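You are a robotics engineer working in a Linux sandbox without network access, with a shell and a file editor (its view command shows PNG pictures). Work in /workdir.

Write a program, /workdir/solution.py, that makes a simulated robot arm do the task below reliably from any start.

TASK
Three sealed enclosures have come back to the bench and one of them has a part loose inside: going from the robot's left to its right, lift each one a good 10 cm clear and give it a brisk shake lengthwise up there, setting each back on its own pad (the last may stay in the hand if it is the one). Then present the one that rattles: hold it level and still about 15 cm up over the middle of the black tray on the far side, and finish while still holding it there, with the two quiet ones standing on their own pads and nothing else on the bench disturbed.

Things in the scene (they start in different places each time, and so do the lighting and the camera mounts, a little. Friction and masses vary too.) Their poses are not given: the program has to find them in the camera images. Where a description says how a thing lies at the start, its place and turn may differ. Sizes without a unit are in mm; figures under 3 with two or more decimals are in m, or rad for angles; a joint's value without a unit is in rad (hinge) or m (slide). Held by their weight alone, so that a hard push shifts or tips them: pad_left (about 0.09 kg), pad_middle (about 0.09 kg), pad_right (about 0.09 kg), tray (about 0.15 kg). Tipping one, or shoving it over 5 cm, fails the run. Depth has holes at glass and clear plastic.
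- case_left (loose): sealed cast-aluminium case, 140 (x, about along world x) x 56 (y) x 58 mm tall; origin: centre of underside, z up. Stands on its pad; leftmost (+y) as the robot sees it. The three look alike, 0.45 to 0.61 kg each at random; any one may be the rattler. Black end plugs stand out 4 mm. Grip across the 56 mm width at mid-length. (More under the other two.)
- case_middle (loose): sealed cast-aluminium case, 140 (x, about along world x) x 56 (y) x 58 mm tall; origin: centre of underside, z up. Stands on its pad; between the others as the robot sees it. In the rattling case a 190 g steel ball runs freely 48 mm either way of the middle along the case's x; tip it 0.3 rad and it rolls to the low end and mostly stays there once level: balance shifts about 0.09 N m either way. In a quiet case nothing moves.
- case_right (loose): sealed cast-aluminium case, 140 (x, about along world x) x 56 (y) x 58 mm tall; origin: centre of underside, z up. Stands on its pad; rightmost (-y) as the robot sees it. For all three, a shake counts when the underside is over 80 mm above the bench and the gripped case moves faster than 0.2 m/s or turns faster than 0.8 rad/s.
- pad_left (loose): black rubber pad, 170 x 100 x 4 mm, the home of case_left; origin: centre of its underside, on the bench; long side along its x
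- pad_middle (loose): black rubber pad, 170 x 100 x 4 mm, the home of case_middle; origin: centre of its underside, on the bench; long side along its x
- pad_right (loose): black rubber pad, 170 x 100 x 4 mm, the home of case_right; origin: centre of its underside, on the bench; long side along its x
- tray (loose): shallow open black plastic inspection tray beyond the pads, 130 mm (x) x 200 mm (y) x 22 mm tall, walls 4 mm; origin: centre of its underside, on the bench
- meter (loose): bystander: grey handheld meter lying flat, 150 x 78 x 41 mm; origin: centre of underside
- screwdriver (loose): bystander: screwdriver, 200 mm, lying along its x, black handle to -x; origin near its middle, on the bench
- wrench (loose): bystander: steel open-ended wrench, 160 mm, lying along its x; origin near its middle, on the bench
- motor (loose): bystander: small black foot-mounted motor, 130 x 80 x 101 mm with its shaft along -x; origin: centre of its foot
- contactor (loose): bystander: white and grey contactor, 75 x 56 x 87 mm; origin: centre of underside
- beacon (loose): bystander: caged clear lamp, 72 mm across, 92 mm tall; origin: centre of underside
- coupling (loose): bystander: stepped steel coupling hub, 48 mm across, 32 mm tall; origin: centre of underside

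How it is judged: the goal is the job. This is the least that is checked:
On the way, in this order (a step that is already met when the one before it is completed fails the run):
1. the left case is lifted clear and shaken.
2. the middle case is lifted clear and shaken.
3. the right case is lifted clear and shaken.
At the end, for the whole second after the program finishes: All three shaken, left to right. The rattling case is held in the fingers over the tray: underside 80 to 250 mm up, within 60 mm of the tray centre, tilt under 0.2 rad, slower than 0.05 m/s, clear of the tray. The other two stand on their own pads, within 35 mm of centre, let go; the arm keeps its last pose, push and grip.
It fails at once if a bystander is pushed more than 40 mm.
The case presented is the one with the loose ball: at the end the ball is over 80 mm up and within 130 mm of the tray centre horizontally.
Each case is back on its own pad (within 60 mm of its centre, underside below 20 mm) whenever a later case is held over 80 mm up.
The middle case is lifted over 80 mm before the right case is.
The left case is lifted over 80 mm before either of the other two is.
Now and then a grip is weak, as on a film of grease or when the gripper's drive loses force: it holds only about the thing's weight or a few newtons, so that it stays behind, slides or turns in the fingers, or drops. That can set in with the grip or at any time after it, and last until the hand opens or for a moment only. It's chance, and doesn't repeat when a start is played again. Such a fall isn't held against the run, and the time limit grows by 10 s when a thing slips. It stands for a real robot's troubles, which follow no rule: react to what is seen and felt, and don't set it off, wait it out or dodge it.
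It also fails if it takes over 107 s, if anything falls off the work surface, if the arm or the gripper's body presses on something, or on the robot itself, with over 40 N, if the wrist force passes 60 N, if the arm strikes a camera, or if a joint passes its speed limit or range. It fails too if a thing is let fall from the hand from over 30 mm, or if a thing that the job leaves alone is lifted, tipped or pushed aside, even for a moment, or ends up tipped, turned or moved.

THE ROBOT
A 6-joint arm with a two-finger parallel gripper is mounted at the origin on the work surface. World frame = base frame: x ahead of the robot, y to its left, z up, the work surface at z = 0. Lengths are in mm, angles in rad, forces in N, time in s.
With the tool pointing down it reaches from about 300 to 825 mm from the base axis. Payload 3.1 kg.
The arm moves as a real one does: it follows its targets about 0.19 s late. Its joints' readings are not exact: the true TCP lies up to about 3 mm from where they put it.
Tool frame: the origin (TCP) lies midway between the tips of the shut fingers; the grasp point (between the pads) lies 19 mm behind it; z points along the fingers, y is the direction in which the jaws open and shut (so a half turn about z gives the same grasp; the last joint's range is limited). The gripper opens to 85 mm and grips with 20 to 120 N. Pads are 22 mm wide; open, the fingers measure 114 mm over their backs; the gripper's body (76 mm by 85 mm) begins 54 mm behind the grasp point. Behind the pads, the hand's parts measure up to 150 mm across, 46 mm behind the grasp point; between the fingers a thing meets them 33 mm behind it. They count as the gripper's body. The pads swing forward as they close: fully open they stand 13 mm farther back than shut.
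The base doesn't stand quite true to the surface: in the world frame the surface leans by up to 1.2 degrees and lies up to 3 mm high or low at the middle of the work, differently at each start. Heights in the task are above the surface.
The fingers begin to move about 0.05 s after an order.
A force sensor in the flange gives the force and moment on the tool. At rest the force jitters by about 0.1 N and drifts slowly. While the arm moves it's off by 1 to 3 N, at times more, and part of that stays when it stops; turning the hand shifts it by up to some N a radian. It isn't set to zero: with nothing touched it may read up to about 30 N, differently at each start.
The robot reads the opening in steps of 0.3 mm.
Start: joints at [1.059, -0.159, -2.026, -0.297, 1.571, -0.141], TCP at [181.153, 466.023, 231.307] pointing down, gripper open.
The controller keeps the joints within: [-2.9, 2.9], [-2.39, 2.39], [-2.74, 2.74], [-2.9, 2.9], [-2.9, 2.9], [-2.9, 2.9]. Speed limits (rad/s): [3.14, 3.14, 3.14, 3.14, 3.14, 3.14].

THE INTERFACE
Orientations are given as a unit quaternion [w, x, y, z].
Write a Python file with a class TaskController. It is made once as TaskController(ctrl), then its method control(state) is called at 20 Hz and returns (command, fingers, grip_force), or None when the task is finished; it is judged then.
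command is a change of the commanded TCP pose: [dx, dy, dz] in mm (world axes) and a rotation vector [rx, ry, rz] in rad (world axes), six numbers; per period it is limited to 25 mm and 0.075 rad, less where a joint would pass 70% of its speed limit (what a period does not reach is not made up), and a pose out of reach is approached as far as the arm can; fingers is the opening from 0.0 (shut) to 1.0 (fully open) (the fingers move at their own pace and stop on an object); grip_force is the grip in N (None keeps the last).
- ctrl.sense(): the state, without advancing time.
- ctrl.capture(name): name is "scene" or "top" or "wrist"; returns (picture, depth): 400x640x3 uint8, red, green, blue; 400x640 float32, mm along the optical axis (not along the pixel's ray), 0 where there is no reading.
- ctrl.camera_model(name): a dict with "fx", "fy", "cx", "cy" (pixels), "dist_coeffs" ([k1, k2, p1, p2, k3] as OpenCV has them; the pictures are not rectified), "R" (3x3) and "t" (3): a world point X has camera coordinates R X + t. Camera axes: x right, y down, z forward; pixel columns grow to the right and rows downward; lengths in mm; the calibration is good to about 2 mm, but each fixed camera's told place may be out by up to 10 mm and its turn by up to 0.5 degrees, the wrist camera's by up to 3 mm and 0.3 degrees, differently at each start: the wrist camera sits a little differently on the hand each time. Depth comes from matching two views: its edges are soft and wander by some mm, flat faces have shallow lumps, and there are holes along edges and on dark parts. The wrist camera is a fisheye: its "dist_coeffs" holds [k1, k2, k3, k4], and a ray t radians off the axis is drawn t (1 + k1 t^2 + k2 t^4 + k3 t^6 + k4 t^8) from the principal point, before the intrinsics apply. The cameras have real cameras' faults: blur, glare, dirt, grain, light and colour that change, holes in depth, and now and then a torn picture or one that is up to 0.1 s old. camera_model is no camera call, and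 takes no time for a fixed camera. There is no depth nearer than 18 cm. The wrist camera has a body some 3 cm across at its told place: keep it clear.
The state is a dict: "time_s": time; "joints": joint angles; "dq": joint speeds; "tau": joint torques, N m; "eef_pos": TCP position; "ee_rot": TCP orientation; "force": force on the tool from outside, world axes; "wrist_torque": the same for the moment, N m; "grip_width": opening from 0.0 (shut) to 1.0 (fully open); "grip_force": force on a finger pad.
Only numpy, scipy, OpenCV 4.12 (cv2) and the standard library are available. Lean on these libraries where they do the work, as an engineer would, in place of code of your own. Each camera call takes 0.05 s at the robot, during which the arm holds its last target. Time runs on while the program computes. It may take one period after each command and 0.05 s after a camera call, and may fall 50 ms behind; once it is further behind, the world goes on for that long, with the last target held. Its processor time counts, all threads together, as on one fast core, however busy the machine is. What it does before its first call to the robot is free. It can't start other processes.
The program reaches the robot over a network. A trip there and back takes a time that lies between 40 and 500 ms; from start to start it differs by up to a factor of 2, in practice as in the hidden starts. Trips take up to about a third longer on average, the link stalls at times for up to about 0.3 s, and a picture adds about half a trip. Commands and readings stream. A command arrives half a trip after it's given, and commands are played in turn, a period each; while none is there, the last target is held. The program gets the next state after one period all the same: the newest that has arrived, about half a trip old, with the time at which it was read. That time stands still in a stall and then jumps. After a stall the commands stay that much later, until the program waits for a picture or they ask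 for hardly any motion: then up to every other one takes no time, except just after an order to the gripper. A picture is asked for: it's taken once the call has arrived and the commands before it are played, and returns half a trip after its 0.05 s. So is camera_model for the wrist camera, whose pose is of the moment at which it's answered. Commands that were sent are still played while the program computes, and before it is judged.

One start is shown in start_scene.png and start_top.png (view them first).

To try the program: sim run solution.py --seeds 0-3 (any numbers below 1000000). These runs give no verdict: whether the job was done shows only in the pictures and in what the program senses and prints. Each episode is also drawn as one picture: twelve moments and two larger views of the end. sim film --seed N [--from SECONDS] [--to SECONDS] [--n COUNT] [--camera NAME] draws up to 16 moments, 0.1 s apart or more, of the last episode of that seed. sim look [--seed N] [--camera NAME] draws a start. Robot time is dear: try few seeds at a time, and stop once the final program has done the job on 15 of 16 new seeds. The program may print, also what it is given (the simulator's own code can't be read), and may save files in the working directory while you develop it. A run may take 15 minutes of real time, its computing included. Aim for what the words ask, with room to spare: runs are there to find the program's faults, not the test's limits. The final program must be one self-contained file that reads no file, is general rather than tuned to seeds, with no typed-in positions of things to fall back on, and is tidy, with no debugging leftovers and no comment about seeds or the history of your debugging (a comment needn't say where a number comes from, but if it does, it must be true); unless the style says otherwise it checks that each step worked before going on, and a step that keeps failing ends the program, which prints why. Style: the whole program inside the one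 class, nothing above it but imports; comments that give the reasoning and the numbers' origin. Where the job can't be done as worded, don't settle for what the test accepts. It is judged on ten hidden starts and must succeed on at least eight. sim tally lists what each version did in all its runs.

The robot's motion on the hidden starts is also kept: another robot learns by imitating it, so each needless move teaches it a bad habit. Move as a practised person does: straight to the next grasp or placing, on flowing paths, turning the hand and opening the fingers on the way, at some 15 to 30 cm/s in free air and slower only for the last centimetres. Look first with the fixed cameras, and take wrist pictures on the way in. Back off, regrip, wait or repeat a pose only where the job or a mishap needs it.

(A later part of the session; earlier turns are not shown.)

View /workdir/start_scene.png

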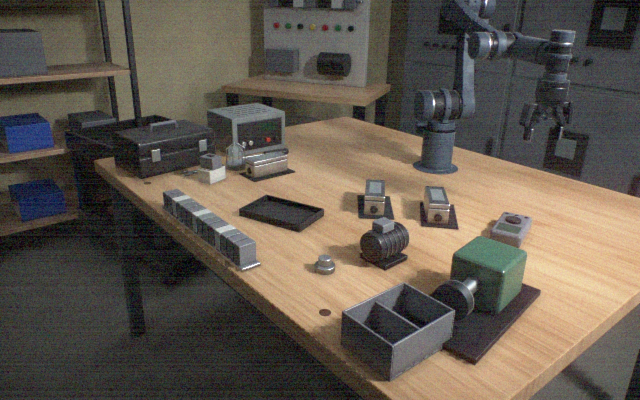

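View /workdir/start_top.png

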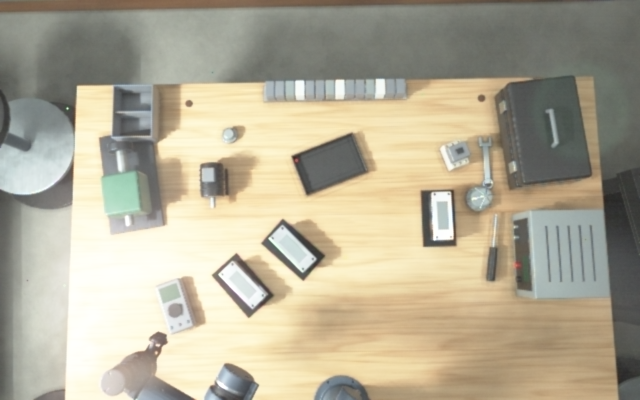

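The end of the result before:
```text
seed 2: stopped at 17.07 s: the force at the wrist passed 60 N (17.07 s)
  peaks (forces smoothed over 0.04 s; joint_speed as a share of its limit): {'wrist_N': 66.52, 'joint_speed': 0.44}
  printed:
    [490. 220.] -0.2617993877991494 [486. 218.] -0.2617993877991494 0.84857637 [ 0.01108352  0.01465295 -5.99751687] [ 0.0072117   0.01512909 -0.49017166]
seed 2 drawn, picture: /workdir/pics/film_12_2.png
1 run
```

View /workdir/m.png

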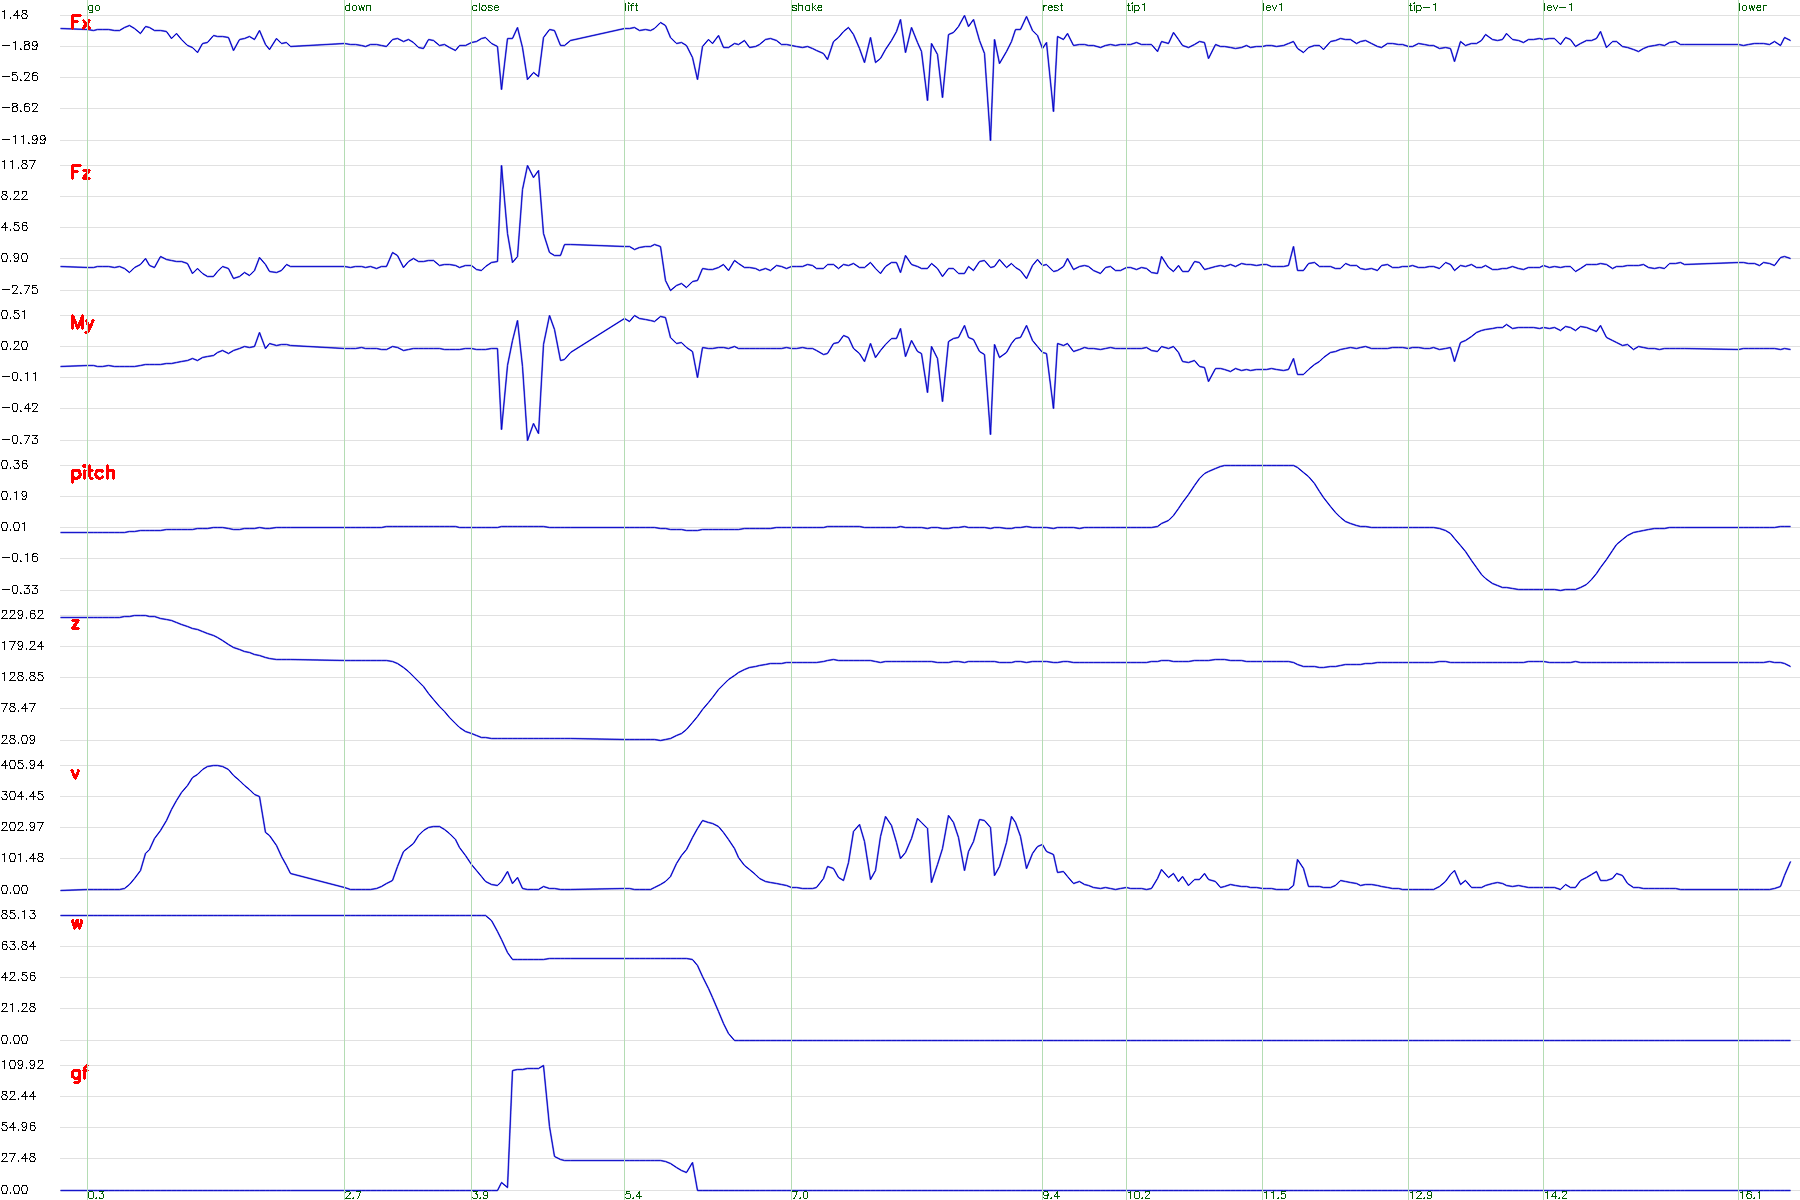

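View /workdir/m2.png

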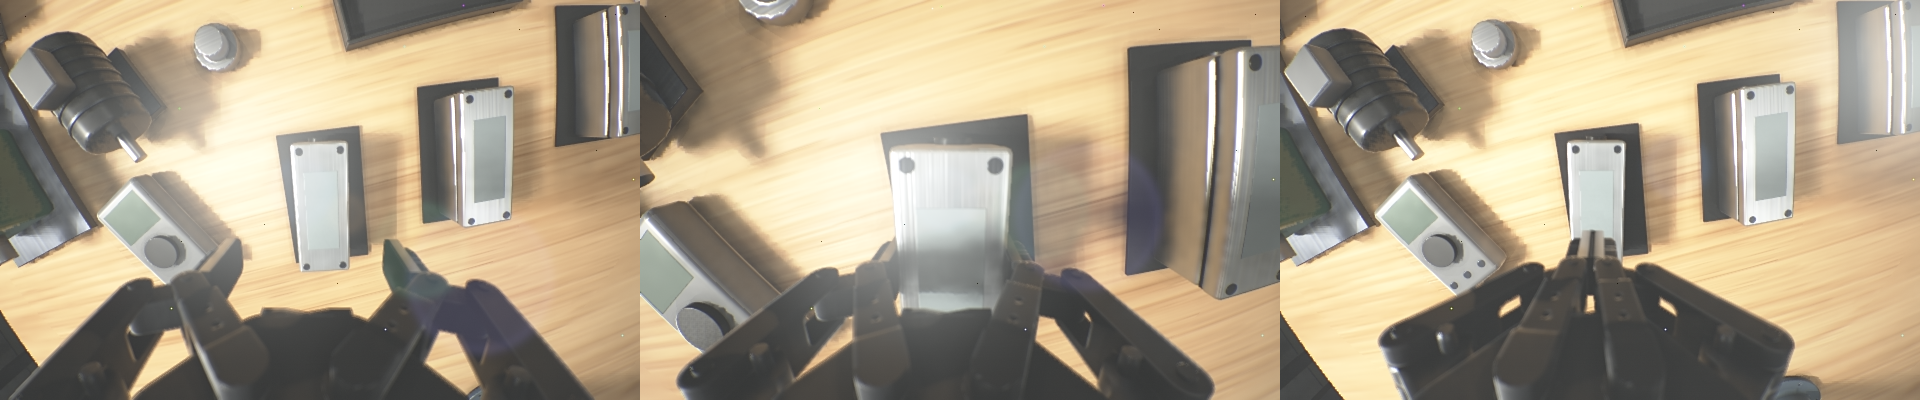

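```bash
cd /workdir; python3 - <<'E'
import pickle,numpy as np
from scipy.spatial.transform import Rotation as Ro
np.set_printoptions(precision=2,suppress=True,linewidth=200)
log,pics=pickle.load(open('data/e2.pk','rb'))
for i,(tag,s,p,q) in enumerate(log):
    if i+1<len(log) and log[i+1][0]!=tag or i<6: print(tag,round(s['time_s'],2),s['eef_pos']-p,(Ro.from_quat(s['ee_rot'],scalar_first=True)*Ro.from_quat(q).inv()).as_rotvec()*57.3,s['force'],s['wrist_torque'])
for tag,im,d,m,s in pics:
    R=Ro.from_quat(s['ee_rot'],scalar_first=True);print(R.inv().apply(-m['R'].T@m['t']-s['eef_pos']),Ro.from_matrix(m['R']@R.as_matrix()).as_rotvec()*57.3)
s=open('exp.py').read()
s=s.replace("self.pos-[0,0,.6]","self.pos-[0,0,.6]*np.array(self.state['force'][2]-f0<3)").replace("            for i in range(16):","            f0=self.state['force'][2]\n            for i in range(16):")
s=s.replace("self.tag='shake'","self.tag='shake'\n            if self.state['grip_width']<.5: continue").replace("ax*35*e*np.sin(2*np.pi*t/.6)","ax*52*e*np.sin(2*np.pi*t/.7)").replace("n=48","n=42").replace("'lower','up'","'lower','up','open'")
open('exp.py','w').write(s)
E
sim run exp.py --seeds 3-3; mv data/e.pk data/e3.pk; python3 pl.py data/e3.pk
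```

View /workdir/m.png

View /workdir/m2.png

```text
 0.0 [0. 0. 0.] [0. 0. 0.] [ -0.29  -2.49 -10.25] [ 0.09  0.14 -0.04]
go 0.26 [-0.05  0.05  0.07] [ 0.   -0.    0.02] [ -0.15  -2.68 -10.32] [ 0.1   0.14 -0.04]
go 0.32 [-0.47  0.37  0.17] [ 0.   -0.    0.13] [ -0.16  -2.71 -10.39] [ 0.09  0.13 -0.04]
go 0.36 [-1.57  1.23  0.43] [0.   0.   0.43] [ -0.19  -2.63 -10.22] [ 0.09  0.13 -0.04]
go 0.41 [-3.57  2.8   0.92] [0.   0.01 0.96] [ -0.28  -2.57 -10.3 ] [ 0.09  0.14 -0.04]
go 0.47 [-6.69  5.22  1.66] [0.   0.02 1.8 ] [ -0.11  -2.7  -10.3 ] [ 0.1   0.14 -0.04]
go 2.21 [-1.92  2.18  5.76] [-0.8  -0.65  0.97] [ -2.38  -3.12 -10.21] [ 0.15 -0.09 -0.02]
down 3.88 [ 3.91  6.85 18.62] [-0.43 -0.83  0.38] [ -2.4   -3.24 -10.18] [ 0.16 -0.06 -0.01]
close 4.88 [4.3  2.49 6.43] [-0.03 -0.79 -0.37] [-1.93 -3.74 -7.63] [ 0.34 -0.07 -0.18]
lift 6.95 [1.42 3.75 3.97] [-0.61 -0.58  0.31] [ -2.26  -3.24 -10.45] [ 0.17 -0.07 -0.02]
shake 9.35 [11.8  -1.54  5.56] [-0.58 -0.69 -0.1 ] [-1.32 -3.67 -9.44] [ 0.12 -0.08 -0.02]
rest 10.14 [1.6  4.63 5.14] [-0.39 -0.64  0.24] [ -2.33  -3.59 -10.71] [ 0.18 -0.07 -0.02]
tip1 11.44 [3.21 3.45 6.19] [-0.45 -0.74  0.06] [ -2.6   -3.79 -10.11] [ 0.22  0.14 -0.  ]
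lev1 12.84 [2.47 2.48 4.78] [-0.51 -0.67  0.03] [ -2.38  -3.63 -10.22] [ 0.17 -0.07 -0.02]
tip-1 14.15 [1.63 4.82 5.27] [-0.49 -0.74  0.47] [ -1.7   -3.52 -10.32] [ 0.12 -0.26 -0.02]
lev-1 15.54 [2.7  3.26 5.26] [-0.42 -0.64  0.13] [ -2.25  -3.22 -10.  ] [ 0.16 -0.06 -0.01]
[  67.72    5.19 -142.19] [ 11.93  12.03 -89.47]
[  66.6     4.88 -141.37] [ 12.13  11.96 -89.34]
[  67.5     5.37 -142.2 ] [ 11.95  11.97 -89.46]
seed 3: ran (59.48 s, 0.14 s of it while the program computed)
  peaks (forces smoothed over 0.04 s; joint_speed as a share of its limit): {'wrist_N': 58.49, 'joint_speed': 0.55}
  printed:
    [480. 215.] -0.2617993877991494 [486. 225.] -0.23561944901923446 0.8847785 [ 2.79012913e-02  9.68961291e-03 -1.52830335e+01] [ 2.12784352e-02 -8.92409547e-05 -5.62438120e+00]
    [415.  -5.] -0.1308996938995747 [423.   3.] -0.2617993877991494 0.9037225 [ 2.55124145e-02  9.81643254e-03 -1.34448209e+01] [ 2.12784352e-02 -8.92409547e-05 -5.62438120e+00]
    [ 420. -135.] -0.2617993877991494 [ 424. -127.] -0.34033920413889424 0.86824644 [ 2.56401072e-02  7.72834978e-03 -1.28186162e+01] [ 2.12784352e-02 -8.92409547e-05 -5.62438120e+00]
seed 3 drawn, picture: /workdir/pics/film_13_3.png
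1 run
```

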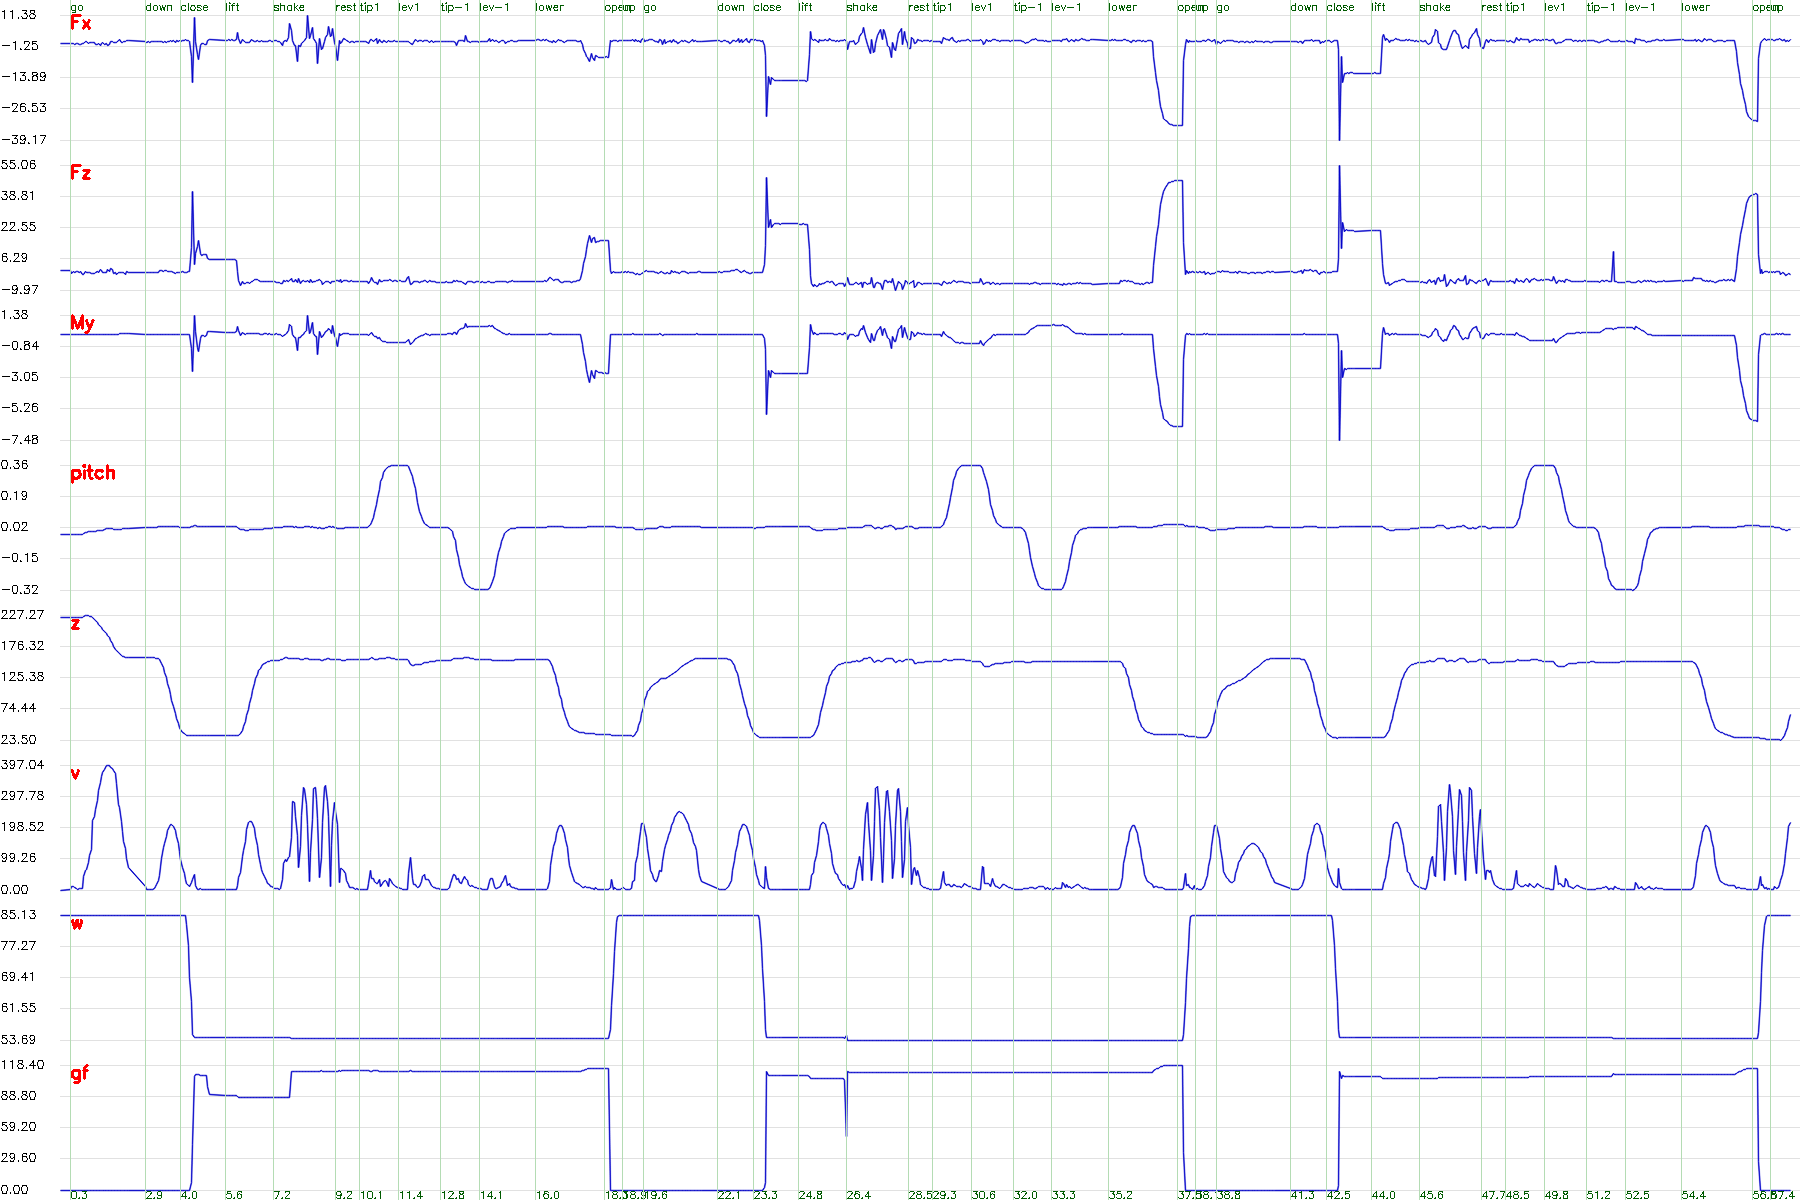

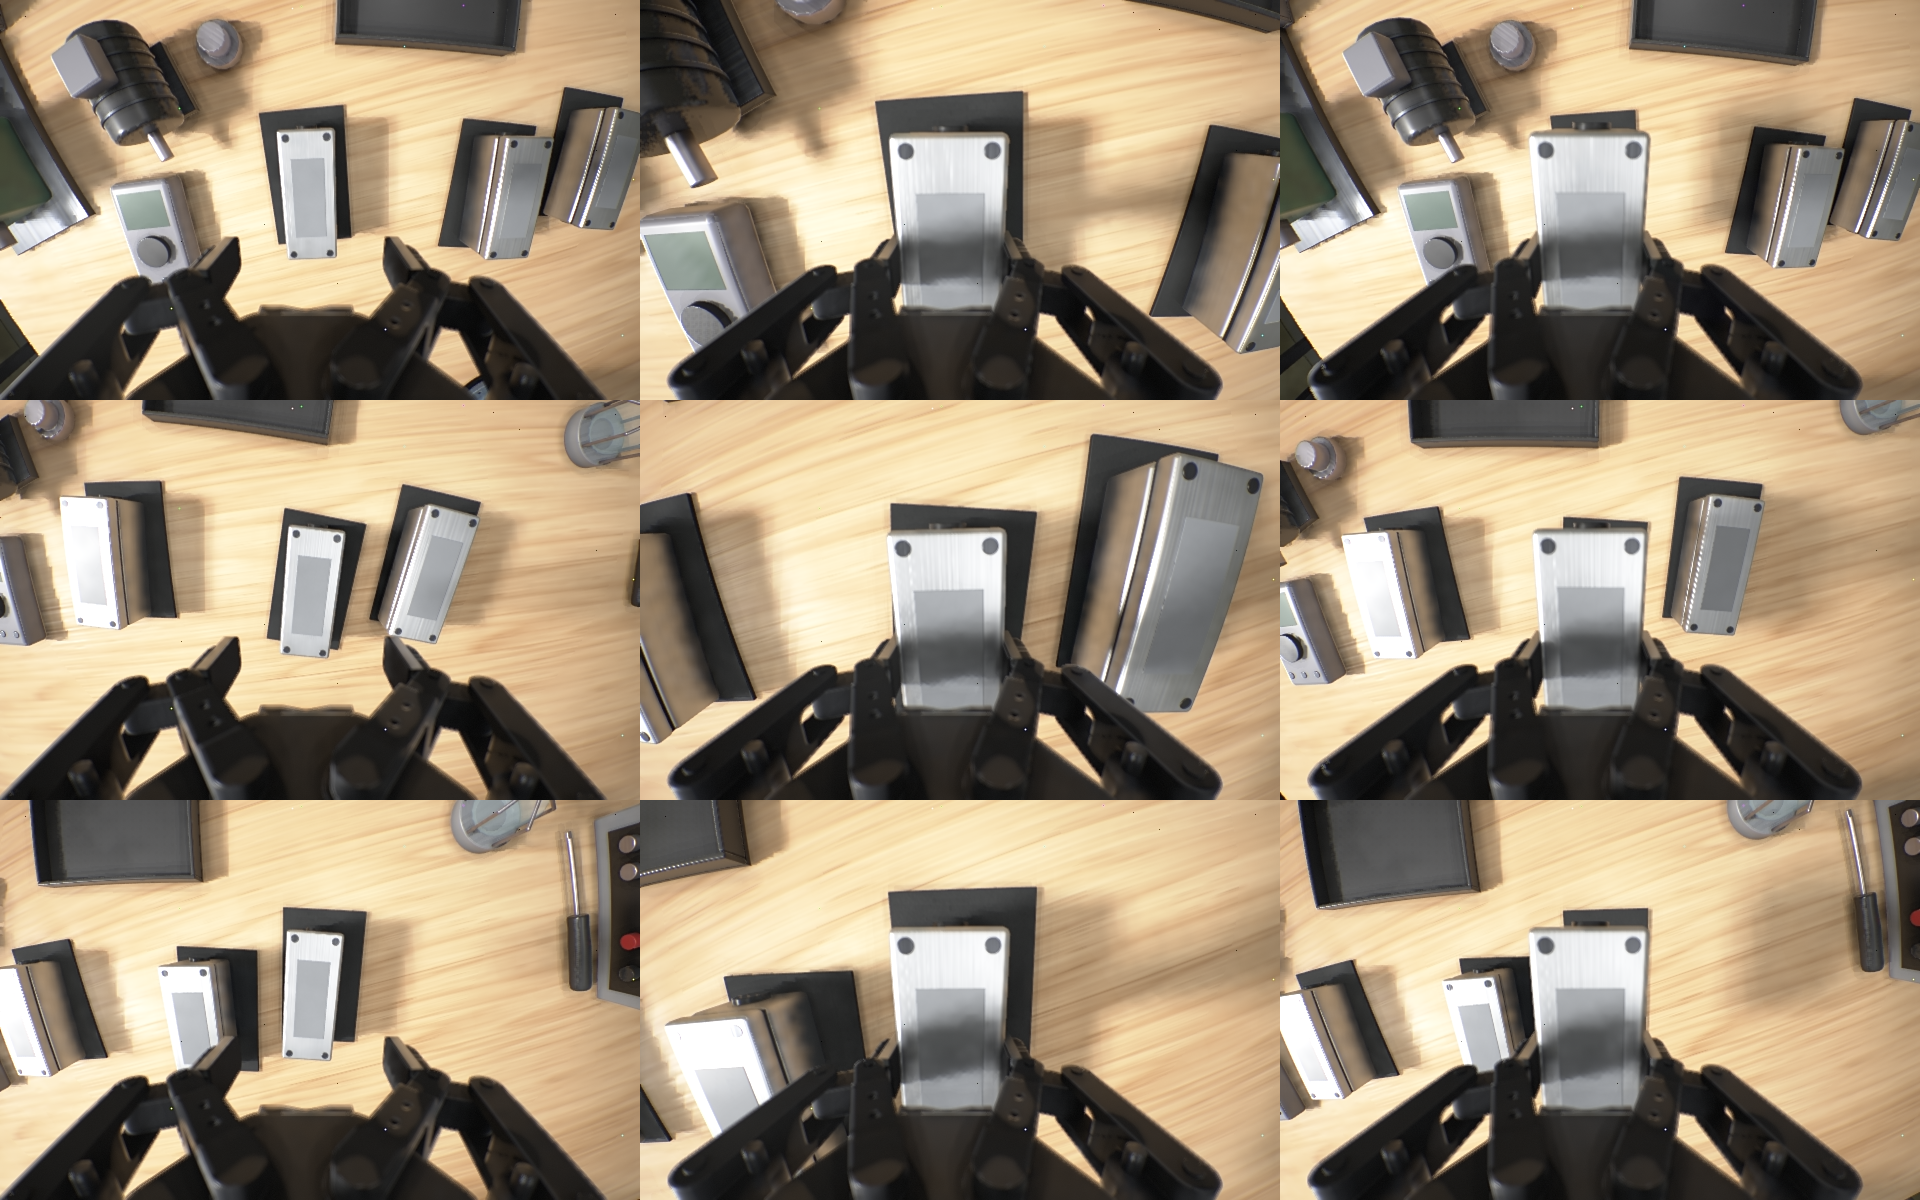

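```bash
cd /workdir; python3 - <<'E'
import pickle,numpy as np
from scipy.spatial.transform import Rotation as Ro
np.set_printoptions(precision=2,suppress=True,linewidth=200)
log,pics=pickle.load(open('data/e3.pk','rb'))
def my(s):
    return s['wrist_torque']@Ro.from_quat(s['ee_rot'],scalar_first=True).apply([0,1,0])
for i,(tag,s,p,q) in enumerate(log):
    if i+1<len(log) and log[i+1][0]!=tag: print(tag,round(s['time_s'],2),s['eef_pos']-p,(Ro.from_quat(s['ee_rot'],scalar_first=True)*Ro.from_quat(q).inv()).as_rotvec()*57.3,s['force'],np.array([my(l[1]) for l in log[i-4:i+1]]))
for tag,s,p,q in log:
    if 23.2<s['time_s']<24.1 or 36.2<s['time_s']<38.2 or 25.9<s['time_s']<26.7: print(tag,round(s['time_s'],2),p[2].round(1),s['eef_pos'],s['force'],round(s['grip_width']*85,1),round(s['grip_force']))
E
python3 pl.py data/e3.pk 45 55.5; cp m.png m3.png;python3 pl.py data/e3.pk 26 36
```

View /workdir/m3.png

```text
 0.0 [0. 0. 0.] [0. 0. 0.] [3.42 0.13 0.6 ] []
go 2.3 [-6.8   7.17  7.69] [-0.24 -0.89  1.49] [ 4.13 -2.25 -0.11] [0.09 0.09 0.08 0.08 0.08]
down 4.01 [ 2.4   1.92 23.15] [-0.18 -1.28 -0.37] [ 4.1  -2.2  -0.26] [0.05 0.05 0.06 0.05 0.06]
close 5.0 [0.95 5.05 9.96] [-0.26 -1.49  0.58] [ 4.27 -2.5   6.37] [-0.05 -0.09 -0.05  0.23  0.28]
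lift 7.1 [-1.55  4.83  6.23] [-0.18 -0.94  0.41] [ 3.66 -2.07 -4.99] [0.08 0.07 0.08 0.07 0.07]
shake 9.2 [ 5.85 -0.2   7.82] [-0.62 -1.03  0.04] [ 3.01 -2.25 -4.95] [ 0.5   0.32  0.09  0.71 -0.06]
rest 10.01 [-0.69  3.99  7.67] [-0.3  -1.11  0.28] [ 3.7  -2.04 -4.76] [0.06 0.04 0.06 0.05 0.06]
tip1 11.3 [-0.36  5.98  8.72] [-0.18 -1.1   0.47] [ 3.63 -1.86 -4.94] [-0.52 -0.52 -0.51 -0.52 -0.53]
lev1 12.7 [-0.76  3.62  6.28] [-0.27 -0.99  0.19] [ 3.54 -1.9  -5.28] [0.06 0.04 0.07 0.06 0.06]
tip-1 14.01 [-0.87  4.96  8.37] [-0.19 -1.25  0.4 ] [ 3.77 -1.64 -5.08] [0.62 0.62 0.62 0.63 0.63]
lev-1 15.41 [-0.8   5.34  7.75] [-0.16 -1.05  0.4 ] [ 3.97 -1.95 -4.78] [0.07 0.07 0.06 0.06 0.06]
lower 18.21 [ 1.62  4.58 10.88] [ 0.02 -1.47  0.25] [-3.87 -6.05 16.35] [-2.57 -2.64 -2.65 -2.68 -2.69]
open 18.81 [0.66 3.88 8.6 ] [-0.17 -1.26  0.2 ] [ 4.1  -1.58 -0.09] [0.06 0.06 0.06 0.06 0.06]
up 19.51 [ -4.17   2.57 -44.53] [-0.44 -0.42  0.23] [ 4.42 -2.48 -1.04] [0.07 0.07 0.04 0.05 0.06]
go 21.5 [0.74 5.43 8.35] [-0.38 -1.23 -0.05] [ 4.02 -1.45 -0.11] [0.05 0.08 0.05 0.05 0.05]
down 23.21 [-1.56  2.26 22.75] [-0.08 -0.99  1.1 ] [ 4.27 -1.78 -0.07] [0.07 0.06 0.06 0.06 0.07]
close 24.2 [0.21 1.99 9.74] [-0.8  -1.35  0.15] [-12.9   -2.7   24.99] [-2.73 -2.72 -2.75 -2.75 -2.75]
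lift 26.31 [-1.52  5.32  6.05] [-0.12 -0.95 -0.01] [ 4.44 -1.94 -7.32] [0.09 0.08 0.07 0.07 0.15]
shake 28.42 [ 3.29  1.14 11.81] [-0.54 -1.39  0.22] [ 2.85 -1.53 -5.29] [ 0.64 -0.19  0.5   0.24 -0.17]
rest 29.22 [-0.99  4.66  7.59] [-0.28 -1.06  0.31] [ 3.84 -1.71 -5.99] [0.07 0.07 0.07 0.06 0.06]
tip1 30.52 [0.27 4.4  8.96] [-0.27 -1.19  0.34] [ 3.79 -1.83 -5.83] [-0.6  -0.6  -0.59 -0.59 -0.59]
lev1 31.92 [-1.07  5.03  7.32] [-0.28 -1.09  0.35] [ 4.11 -1.73 -6.21] [0.07 0.07 0.07 0.06 0.07]
tip-1 33.21 [-0.79  2.54  7.78] [-0.3  -1.14  0.14] [ 3.75 -1.18 -6.07] [0.7  0.7  0.69 0.7  0.7 ]
lev-1 34.62 [-0.56  6.42  7.87] [-0.17 -1.08  0.56] [ 4.45 -1.56 -6.29] [0.07 0.07 0.06 0.07 0.06]
lower 37.42 [ 2.94  4.21 12.98] [-0.41 -1.98  0.69] [-31.22  -0.92  47.42] [-6.39 -6.43 -6.45 -6.47 -6.48]
open 38.02 [0.48 3.79 8.87] [-0.27 -1.35  0.32] [ 3.37 -1.95 -0.04] [0.01 0.08 0.03 0.07 0.04]
up 38.73 [ -5.04   4.14 -43.93] [-0.14 -0.3   0.19] [ 4.25 -1.88 -1.04] [0.07 0.04 0.03 0.06 0.07]
go 40.72 [-0.61  6.73  7.88] [-0.31 -1.18  0.33] [ 3.44 -1.77 -0.03] [0.06 0.05 0.06 0.05 0.05]
down 42.42 [ 0.64  0.9  23.18] [-0.26 -1.14  0.73] [ 3.84 -1.41 -0.37] [0.06 0.06 0.05 0.06 0.06]
close 43.42 [-0.68  0.32  9.67] [-0.92 -1.15 -0.04] [-9.12  1.41 21.27] [-2.38 -2.34 -2.35 -2.36 -2.36]
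lift 45.53 [-1.63  4.57  6.2 ] [-0.33 -0.91  0.18] [ 3.6  -1.68 -4.93] [0.04 0.03 0.02 0.02 0.02]
shake 47.63 [ 0.84  2.65 11.62] [-0.72 -1.28  0.18] [ 0.8  -4.36 -4.69] [ 0.52  0.6   0.35  0.16 -0.19]
rest 48.43 [-0.89  4.91  7.6 ] [-0.29 -1.07  0.39] [ 4.08 -1.48 -4.81] [0.07 0.07 0.08 0.07 0.07]
tip1 49.73 [0.   3.95 9.03] [-0.55 -1.11  0.22] [ 4.05 -1.99 -4.2 ] [-0.42 -0.41 -0.42 -0.41 -0.4 ]
lev1 51.13 [-1.08  4.63  7.32] [-0.33 -1.07  0.34] [ 3.84 -1.89 -4.57] [0.15 0.15 0.15 0.15 0.15]
tip-1 52.42 [-0.67  4.96  7.73] [-0.18 -1.16  0.3 ] [ 3.45 -1.6  -5.48] [0.52 0.52 0.52 0.52 0.52]
lev-1 53.83 [-0.58  4.69  7.85] [-0.35 -1.03  0.32] [ 3.86 -2.04 -5.02] [-0.02 -0.02 -0.03 -0.02 -0.03]
lower 56.71 [ 1.12  3.84 11.34] [-0.66 -1.56  0.13] [-24.23  14.77  39.9 ] [-4.88 -5.33 -5.7  -5.88 -5.98]
open 57.3 [-0.46  2.8   8.56] [-0.44 -1.26  0.08] [ 4.27 -1.49 -0.07] [0.04 0.09 0.05 0.07 0.05]
down 23.21 18.4 [421.44   5.26  41.12] [ 4.27 -1.78 -0.07] 85.1 0
close 23.26 18.4 [421.55   5.61  36.21] [ 4.06 -1.67 -0.31] 85.1 0
close 23.31 18.4 [421.64   5.87  32.62] [ 4.55 -1.99 -0.4 ] 85.1 0
close 23.35 18.4 [421.79   6.06  30.59] [ 4.05 -2.46 -0.28] 85.1 0
close 23.41 18.4 [422.1    6.43  28.87] [ 3.81 -2.21 -0.5 ] 85.1 0
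close 23.46 18.4 [422.3    6.72  28.01] [ 4.06 -1.65 -0.26] 83.6 0
close 23.51 18.4 [422.38   6.85  27.44] [ 3.75 -1.98 -0.38] 77.4 0
close 23.55 18.4 [422.4    7.05  27.12] [ 4.04 -1.72 -0.19] 71.8 0
close 23.61 18.4 [422.4    7.08  26.84] [2.94 2.74 3.76] 63.5 3
close 23.66 18.4 [422.55   3.45  27.41] [ -5.99 -15.69  13.55] 56.4 7
close 23.7 18.4 [423.34   4.75  28.06] [-28.43  -3.54  48.98] 54.3 112
close 23.75 18.4 [423.19   4.99  28.12] [-11.3   -2.31  23.11] 54.3 109
close 23.81 18.4 [423.22   4.99  28.11] [-14.58  -2.9   27.08] 54.3 109
close 23.86 18.4 [423.2    5.    28.12] [-11.77  -3.09  23.35] 54.3 109
close 23.91 18.4 [423.2    5.    28.11] [-12.7   -3.    24.78] 54.3 109
close 23.95 18.4 [423.2    5.    28.12] [-12.97  -2.9   24.98] 54.3 109
close 24.01 18.4 [423.21   4.99  28.12] [-12.85  -2.67  25.1 ] 54.3 109
close 24.05 18.4 [423.21   4.99  28.12] [-12.79  -2.83  25.03] 54.3 109
lift 25.92 143.4 [418.78   7.3  136.42] [ 3.93 -1.83 -4.99] 54.3 106
lift 25.96 143.4 [418.62   7.33 138.94] [ 3.88 -2.17 -6.67] 54.3 106
lift 26.01 143.4 [418.79   7.6  141.51] [ 3.6  -1.33 -6.9 ] 54.3 106
lift 26.07 143.4 [419.52   7.85 144.23] [ 3.93 -1.43 -6.4 ] 54.3 106
lift 26.12 143.4 [420.09   7.83 146.01] [ 3.87 -1.32 -5.87] 54.3 106
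lift 26.17 143.4 [420.52   7.84 147.26] [ 4.33 -1.36 -5.78] 54.3 106
lift 26.21 143.4 [420.79   7.84 148.02] [ 4.04 -1.67 -6.13] 54.3 106
lift 26.26 143.4 [421.08   7.82 148.74] [ 3.9  -1.53 -5.9 ] 54.3 106
lift 26.31 143.4 [421.48   8.32 149.42] [ 4.44 -1.94 -7.32] 54.0 103
shake 26.37 143.4 [421.57   8.29 149.71] [ 3.45 -1.87 -5.65] 54.9 50
shake 26.42 143.4 [421.92   8.23 150.31] [ 0.51 -1.27 -3.12] 53.7 112
shake 26.46 143.4 [421.85   8.25 150.23] [ 3.68 -1.87 -6.63] 53.7 111
shake 26.52 143.4 [421.97   8.23 150.5 ] [ 3.61 -1.89 -6.31] 53.7 111
shake 26.57 143.4 [422.12   8.23 150.7 ] [ 3.71 -1.71 -6.27] 53.7 111
shake 26.62 143.4 [422.41   8.18 151.06] [ 3.85 -1.72 -6.49] 53.7 111
shake 26.67 143.4 [423.54   8.11 152.02] [ 2.44 -2.09 -5.54] 53.7 111
lower 36.23 25.2 [423.22   7.54  50.84] [ 3.91 -1.56 -6.46] 53.7 112
lower 36.27 24.6 [423.02   7.57  45.66] [ 3.93 -1.32 -6.23] 53.7 112
lower 36.33 24.0 [422.9    7.59  41.9 ] [ 3.92 -1.48 -6.27] 53.7 112
lower 36.38 23.4 [422.9    7.6   39.41] [ 3.84 -1.29 -6.1 ] 53.7 112
lower 36.42 22.8 [423.01   7.58  37.72] [ 3.79 -1.83 -5.5 ] 53.7 112
lower 36.48 22.2 [423.02   7.59  36.39] [ 3.93 -1.67 -5.52] 53.7 112
lower 36.52 21.6 [422.94   7.6   35.24] [ 4.1  -1.91 -5.74] 53.7 112
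lower 36.58 21.0 [422.84   7.62  34.24] [ 3.97 -1.68 -5.54] 53.7 112
lower 36.62 20.4 [422.76   7.63  33.35] [ 3.71 -1.7  -5.49] 53.7 112
lower 36.67 19.8 [422.92   7.6   33.  ] [-2.8  -1.81  3.28] 53.7 113
lower 36.73 19.8 [423.45   7.51  32.93] [-9.3  -1.46 13.44] 53.7 114
lower 36.77 19.8 [423.95   7.44  32.9 ] [-12.54  -1.68  18.7 ] 53.7 115
lower 36.83 19.8 [424.4    7.39  32.87] [-16.62  -1.54  24.61] 53.7 115
lower 36.88 19.8 [424.84   7.34  32.84] [-20.53  -1.48  30.54] 53.7 116
lower 36.92 19.8 [425.21   7.3   32.82] [-23.45  -1.27  34.93] 53.7 117
lower 36.98 19.8 [425.6    7.26  32.8 ] [-26.08  -1.12  39.57] 53.7 117
lower 37.02 19.8 [425.77   7.24  32.79] [-28.18  -0.84  42.13] 53.7 118
lower 37.08 19.8 [425.93   7.22  32.78] [-28.93  -0.8   43.73] 53.7 118
lower 37.12 19.8 [425.93   7.22  32.77] [-29.35  -0.79  45.34] 53.7 118
lower 37.17 19.8 [425.94   7.21  32.76] [-30.22  -0.68  46.32] 53.7 118
lower 37.23 19.8 [425.95   7.21  32.76] [-30.77  -0.7   46.66] 53.7 118
lower 37.27 19.8 [425.94   7.21  32.75] [-30.83  -0.82  47.1 ] 53.7 118
lower 37.33 19.8 [425.95   7.21  32.75] [-31.15  -0.88  47.31] 53.7 118
lower 37.38 19.8 [425.95   7.21  32.76] [-31.11  -0.79  47.36] 53.7 118
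lower 37.42 19.8 [425.94   7.21  32.75] [-31.22  -0.92  47.42] 53.7 118
open 37.47 19.8 [425.95   7.21  32.75] [-31.06  -0.81  47.5 ] 53.7 118
open 37.52 19.8 [425.95   7.21  32.76] [-31.12  -0.71  47.45] 53.7 118
open 37.57 19.8 [425.95   7.21  32.76] [-31.29  -0.91  47.47] 53.7 118
open 37.62 19.8 [425.95   7.21  32.76] [-31.23  -0.77  47.34] 53.7 118
open 37.67 19.8 [425.91   7.26  32.4 ] [-4.43 -2.01 15.13] 55.2 35
open 37.73 19.8 [424.21   7.08  29.99] [ 2.19 -2.46 -1.24] 63.2 0
open 37.77 19.8 [424.7    6.79  30.31] [ 4.14 -2.19  1.02] 69.1 0
open 37.83 19.8 [424.08   6.93  29.49] [ 3.16 -1.59 -0.63] 76.8 0
open 37.87 19.8 [424.28   6.73  29.59] [ 4.05 -1.88  0.41] 82.2 0
open 37.92 19.8 [424.01   6.77  29.26] [ 3.52 -1.48 -0.4 ] 84.8 0
open 37.98 19.8 [423.94   6.73  29.13] [ 3.8  -1.41  0.12] 85.1 0
open 38.02 19.8 [423.48   6.79  28.64] [ 3.37 -1.95 -0.04] 85.1 0
up 38.07 20.1 [423.4    6.81  28.54] [ 3.78 -1.98  0.18] 85.1 0
up 38.12 21.8 [423.21   6.83  28.34] [ 3.71 -1.75 -0.22] 85.1 0
up 38.17 25.9 [423.13   6.85  28.25] [ 3.59 -2.1  -0.23] 85.1 0
```

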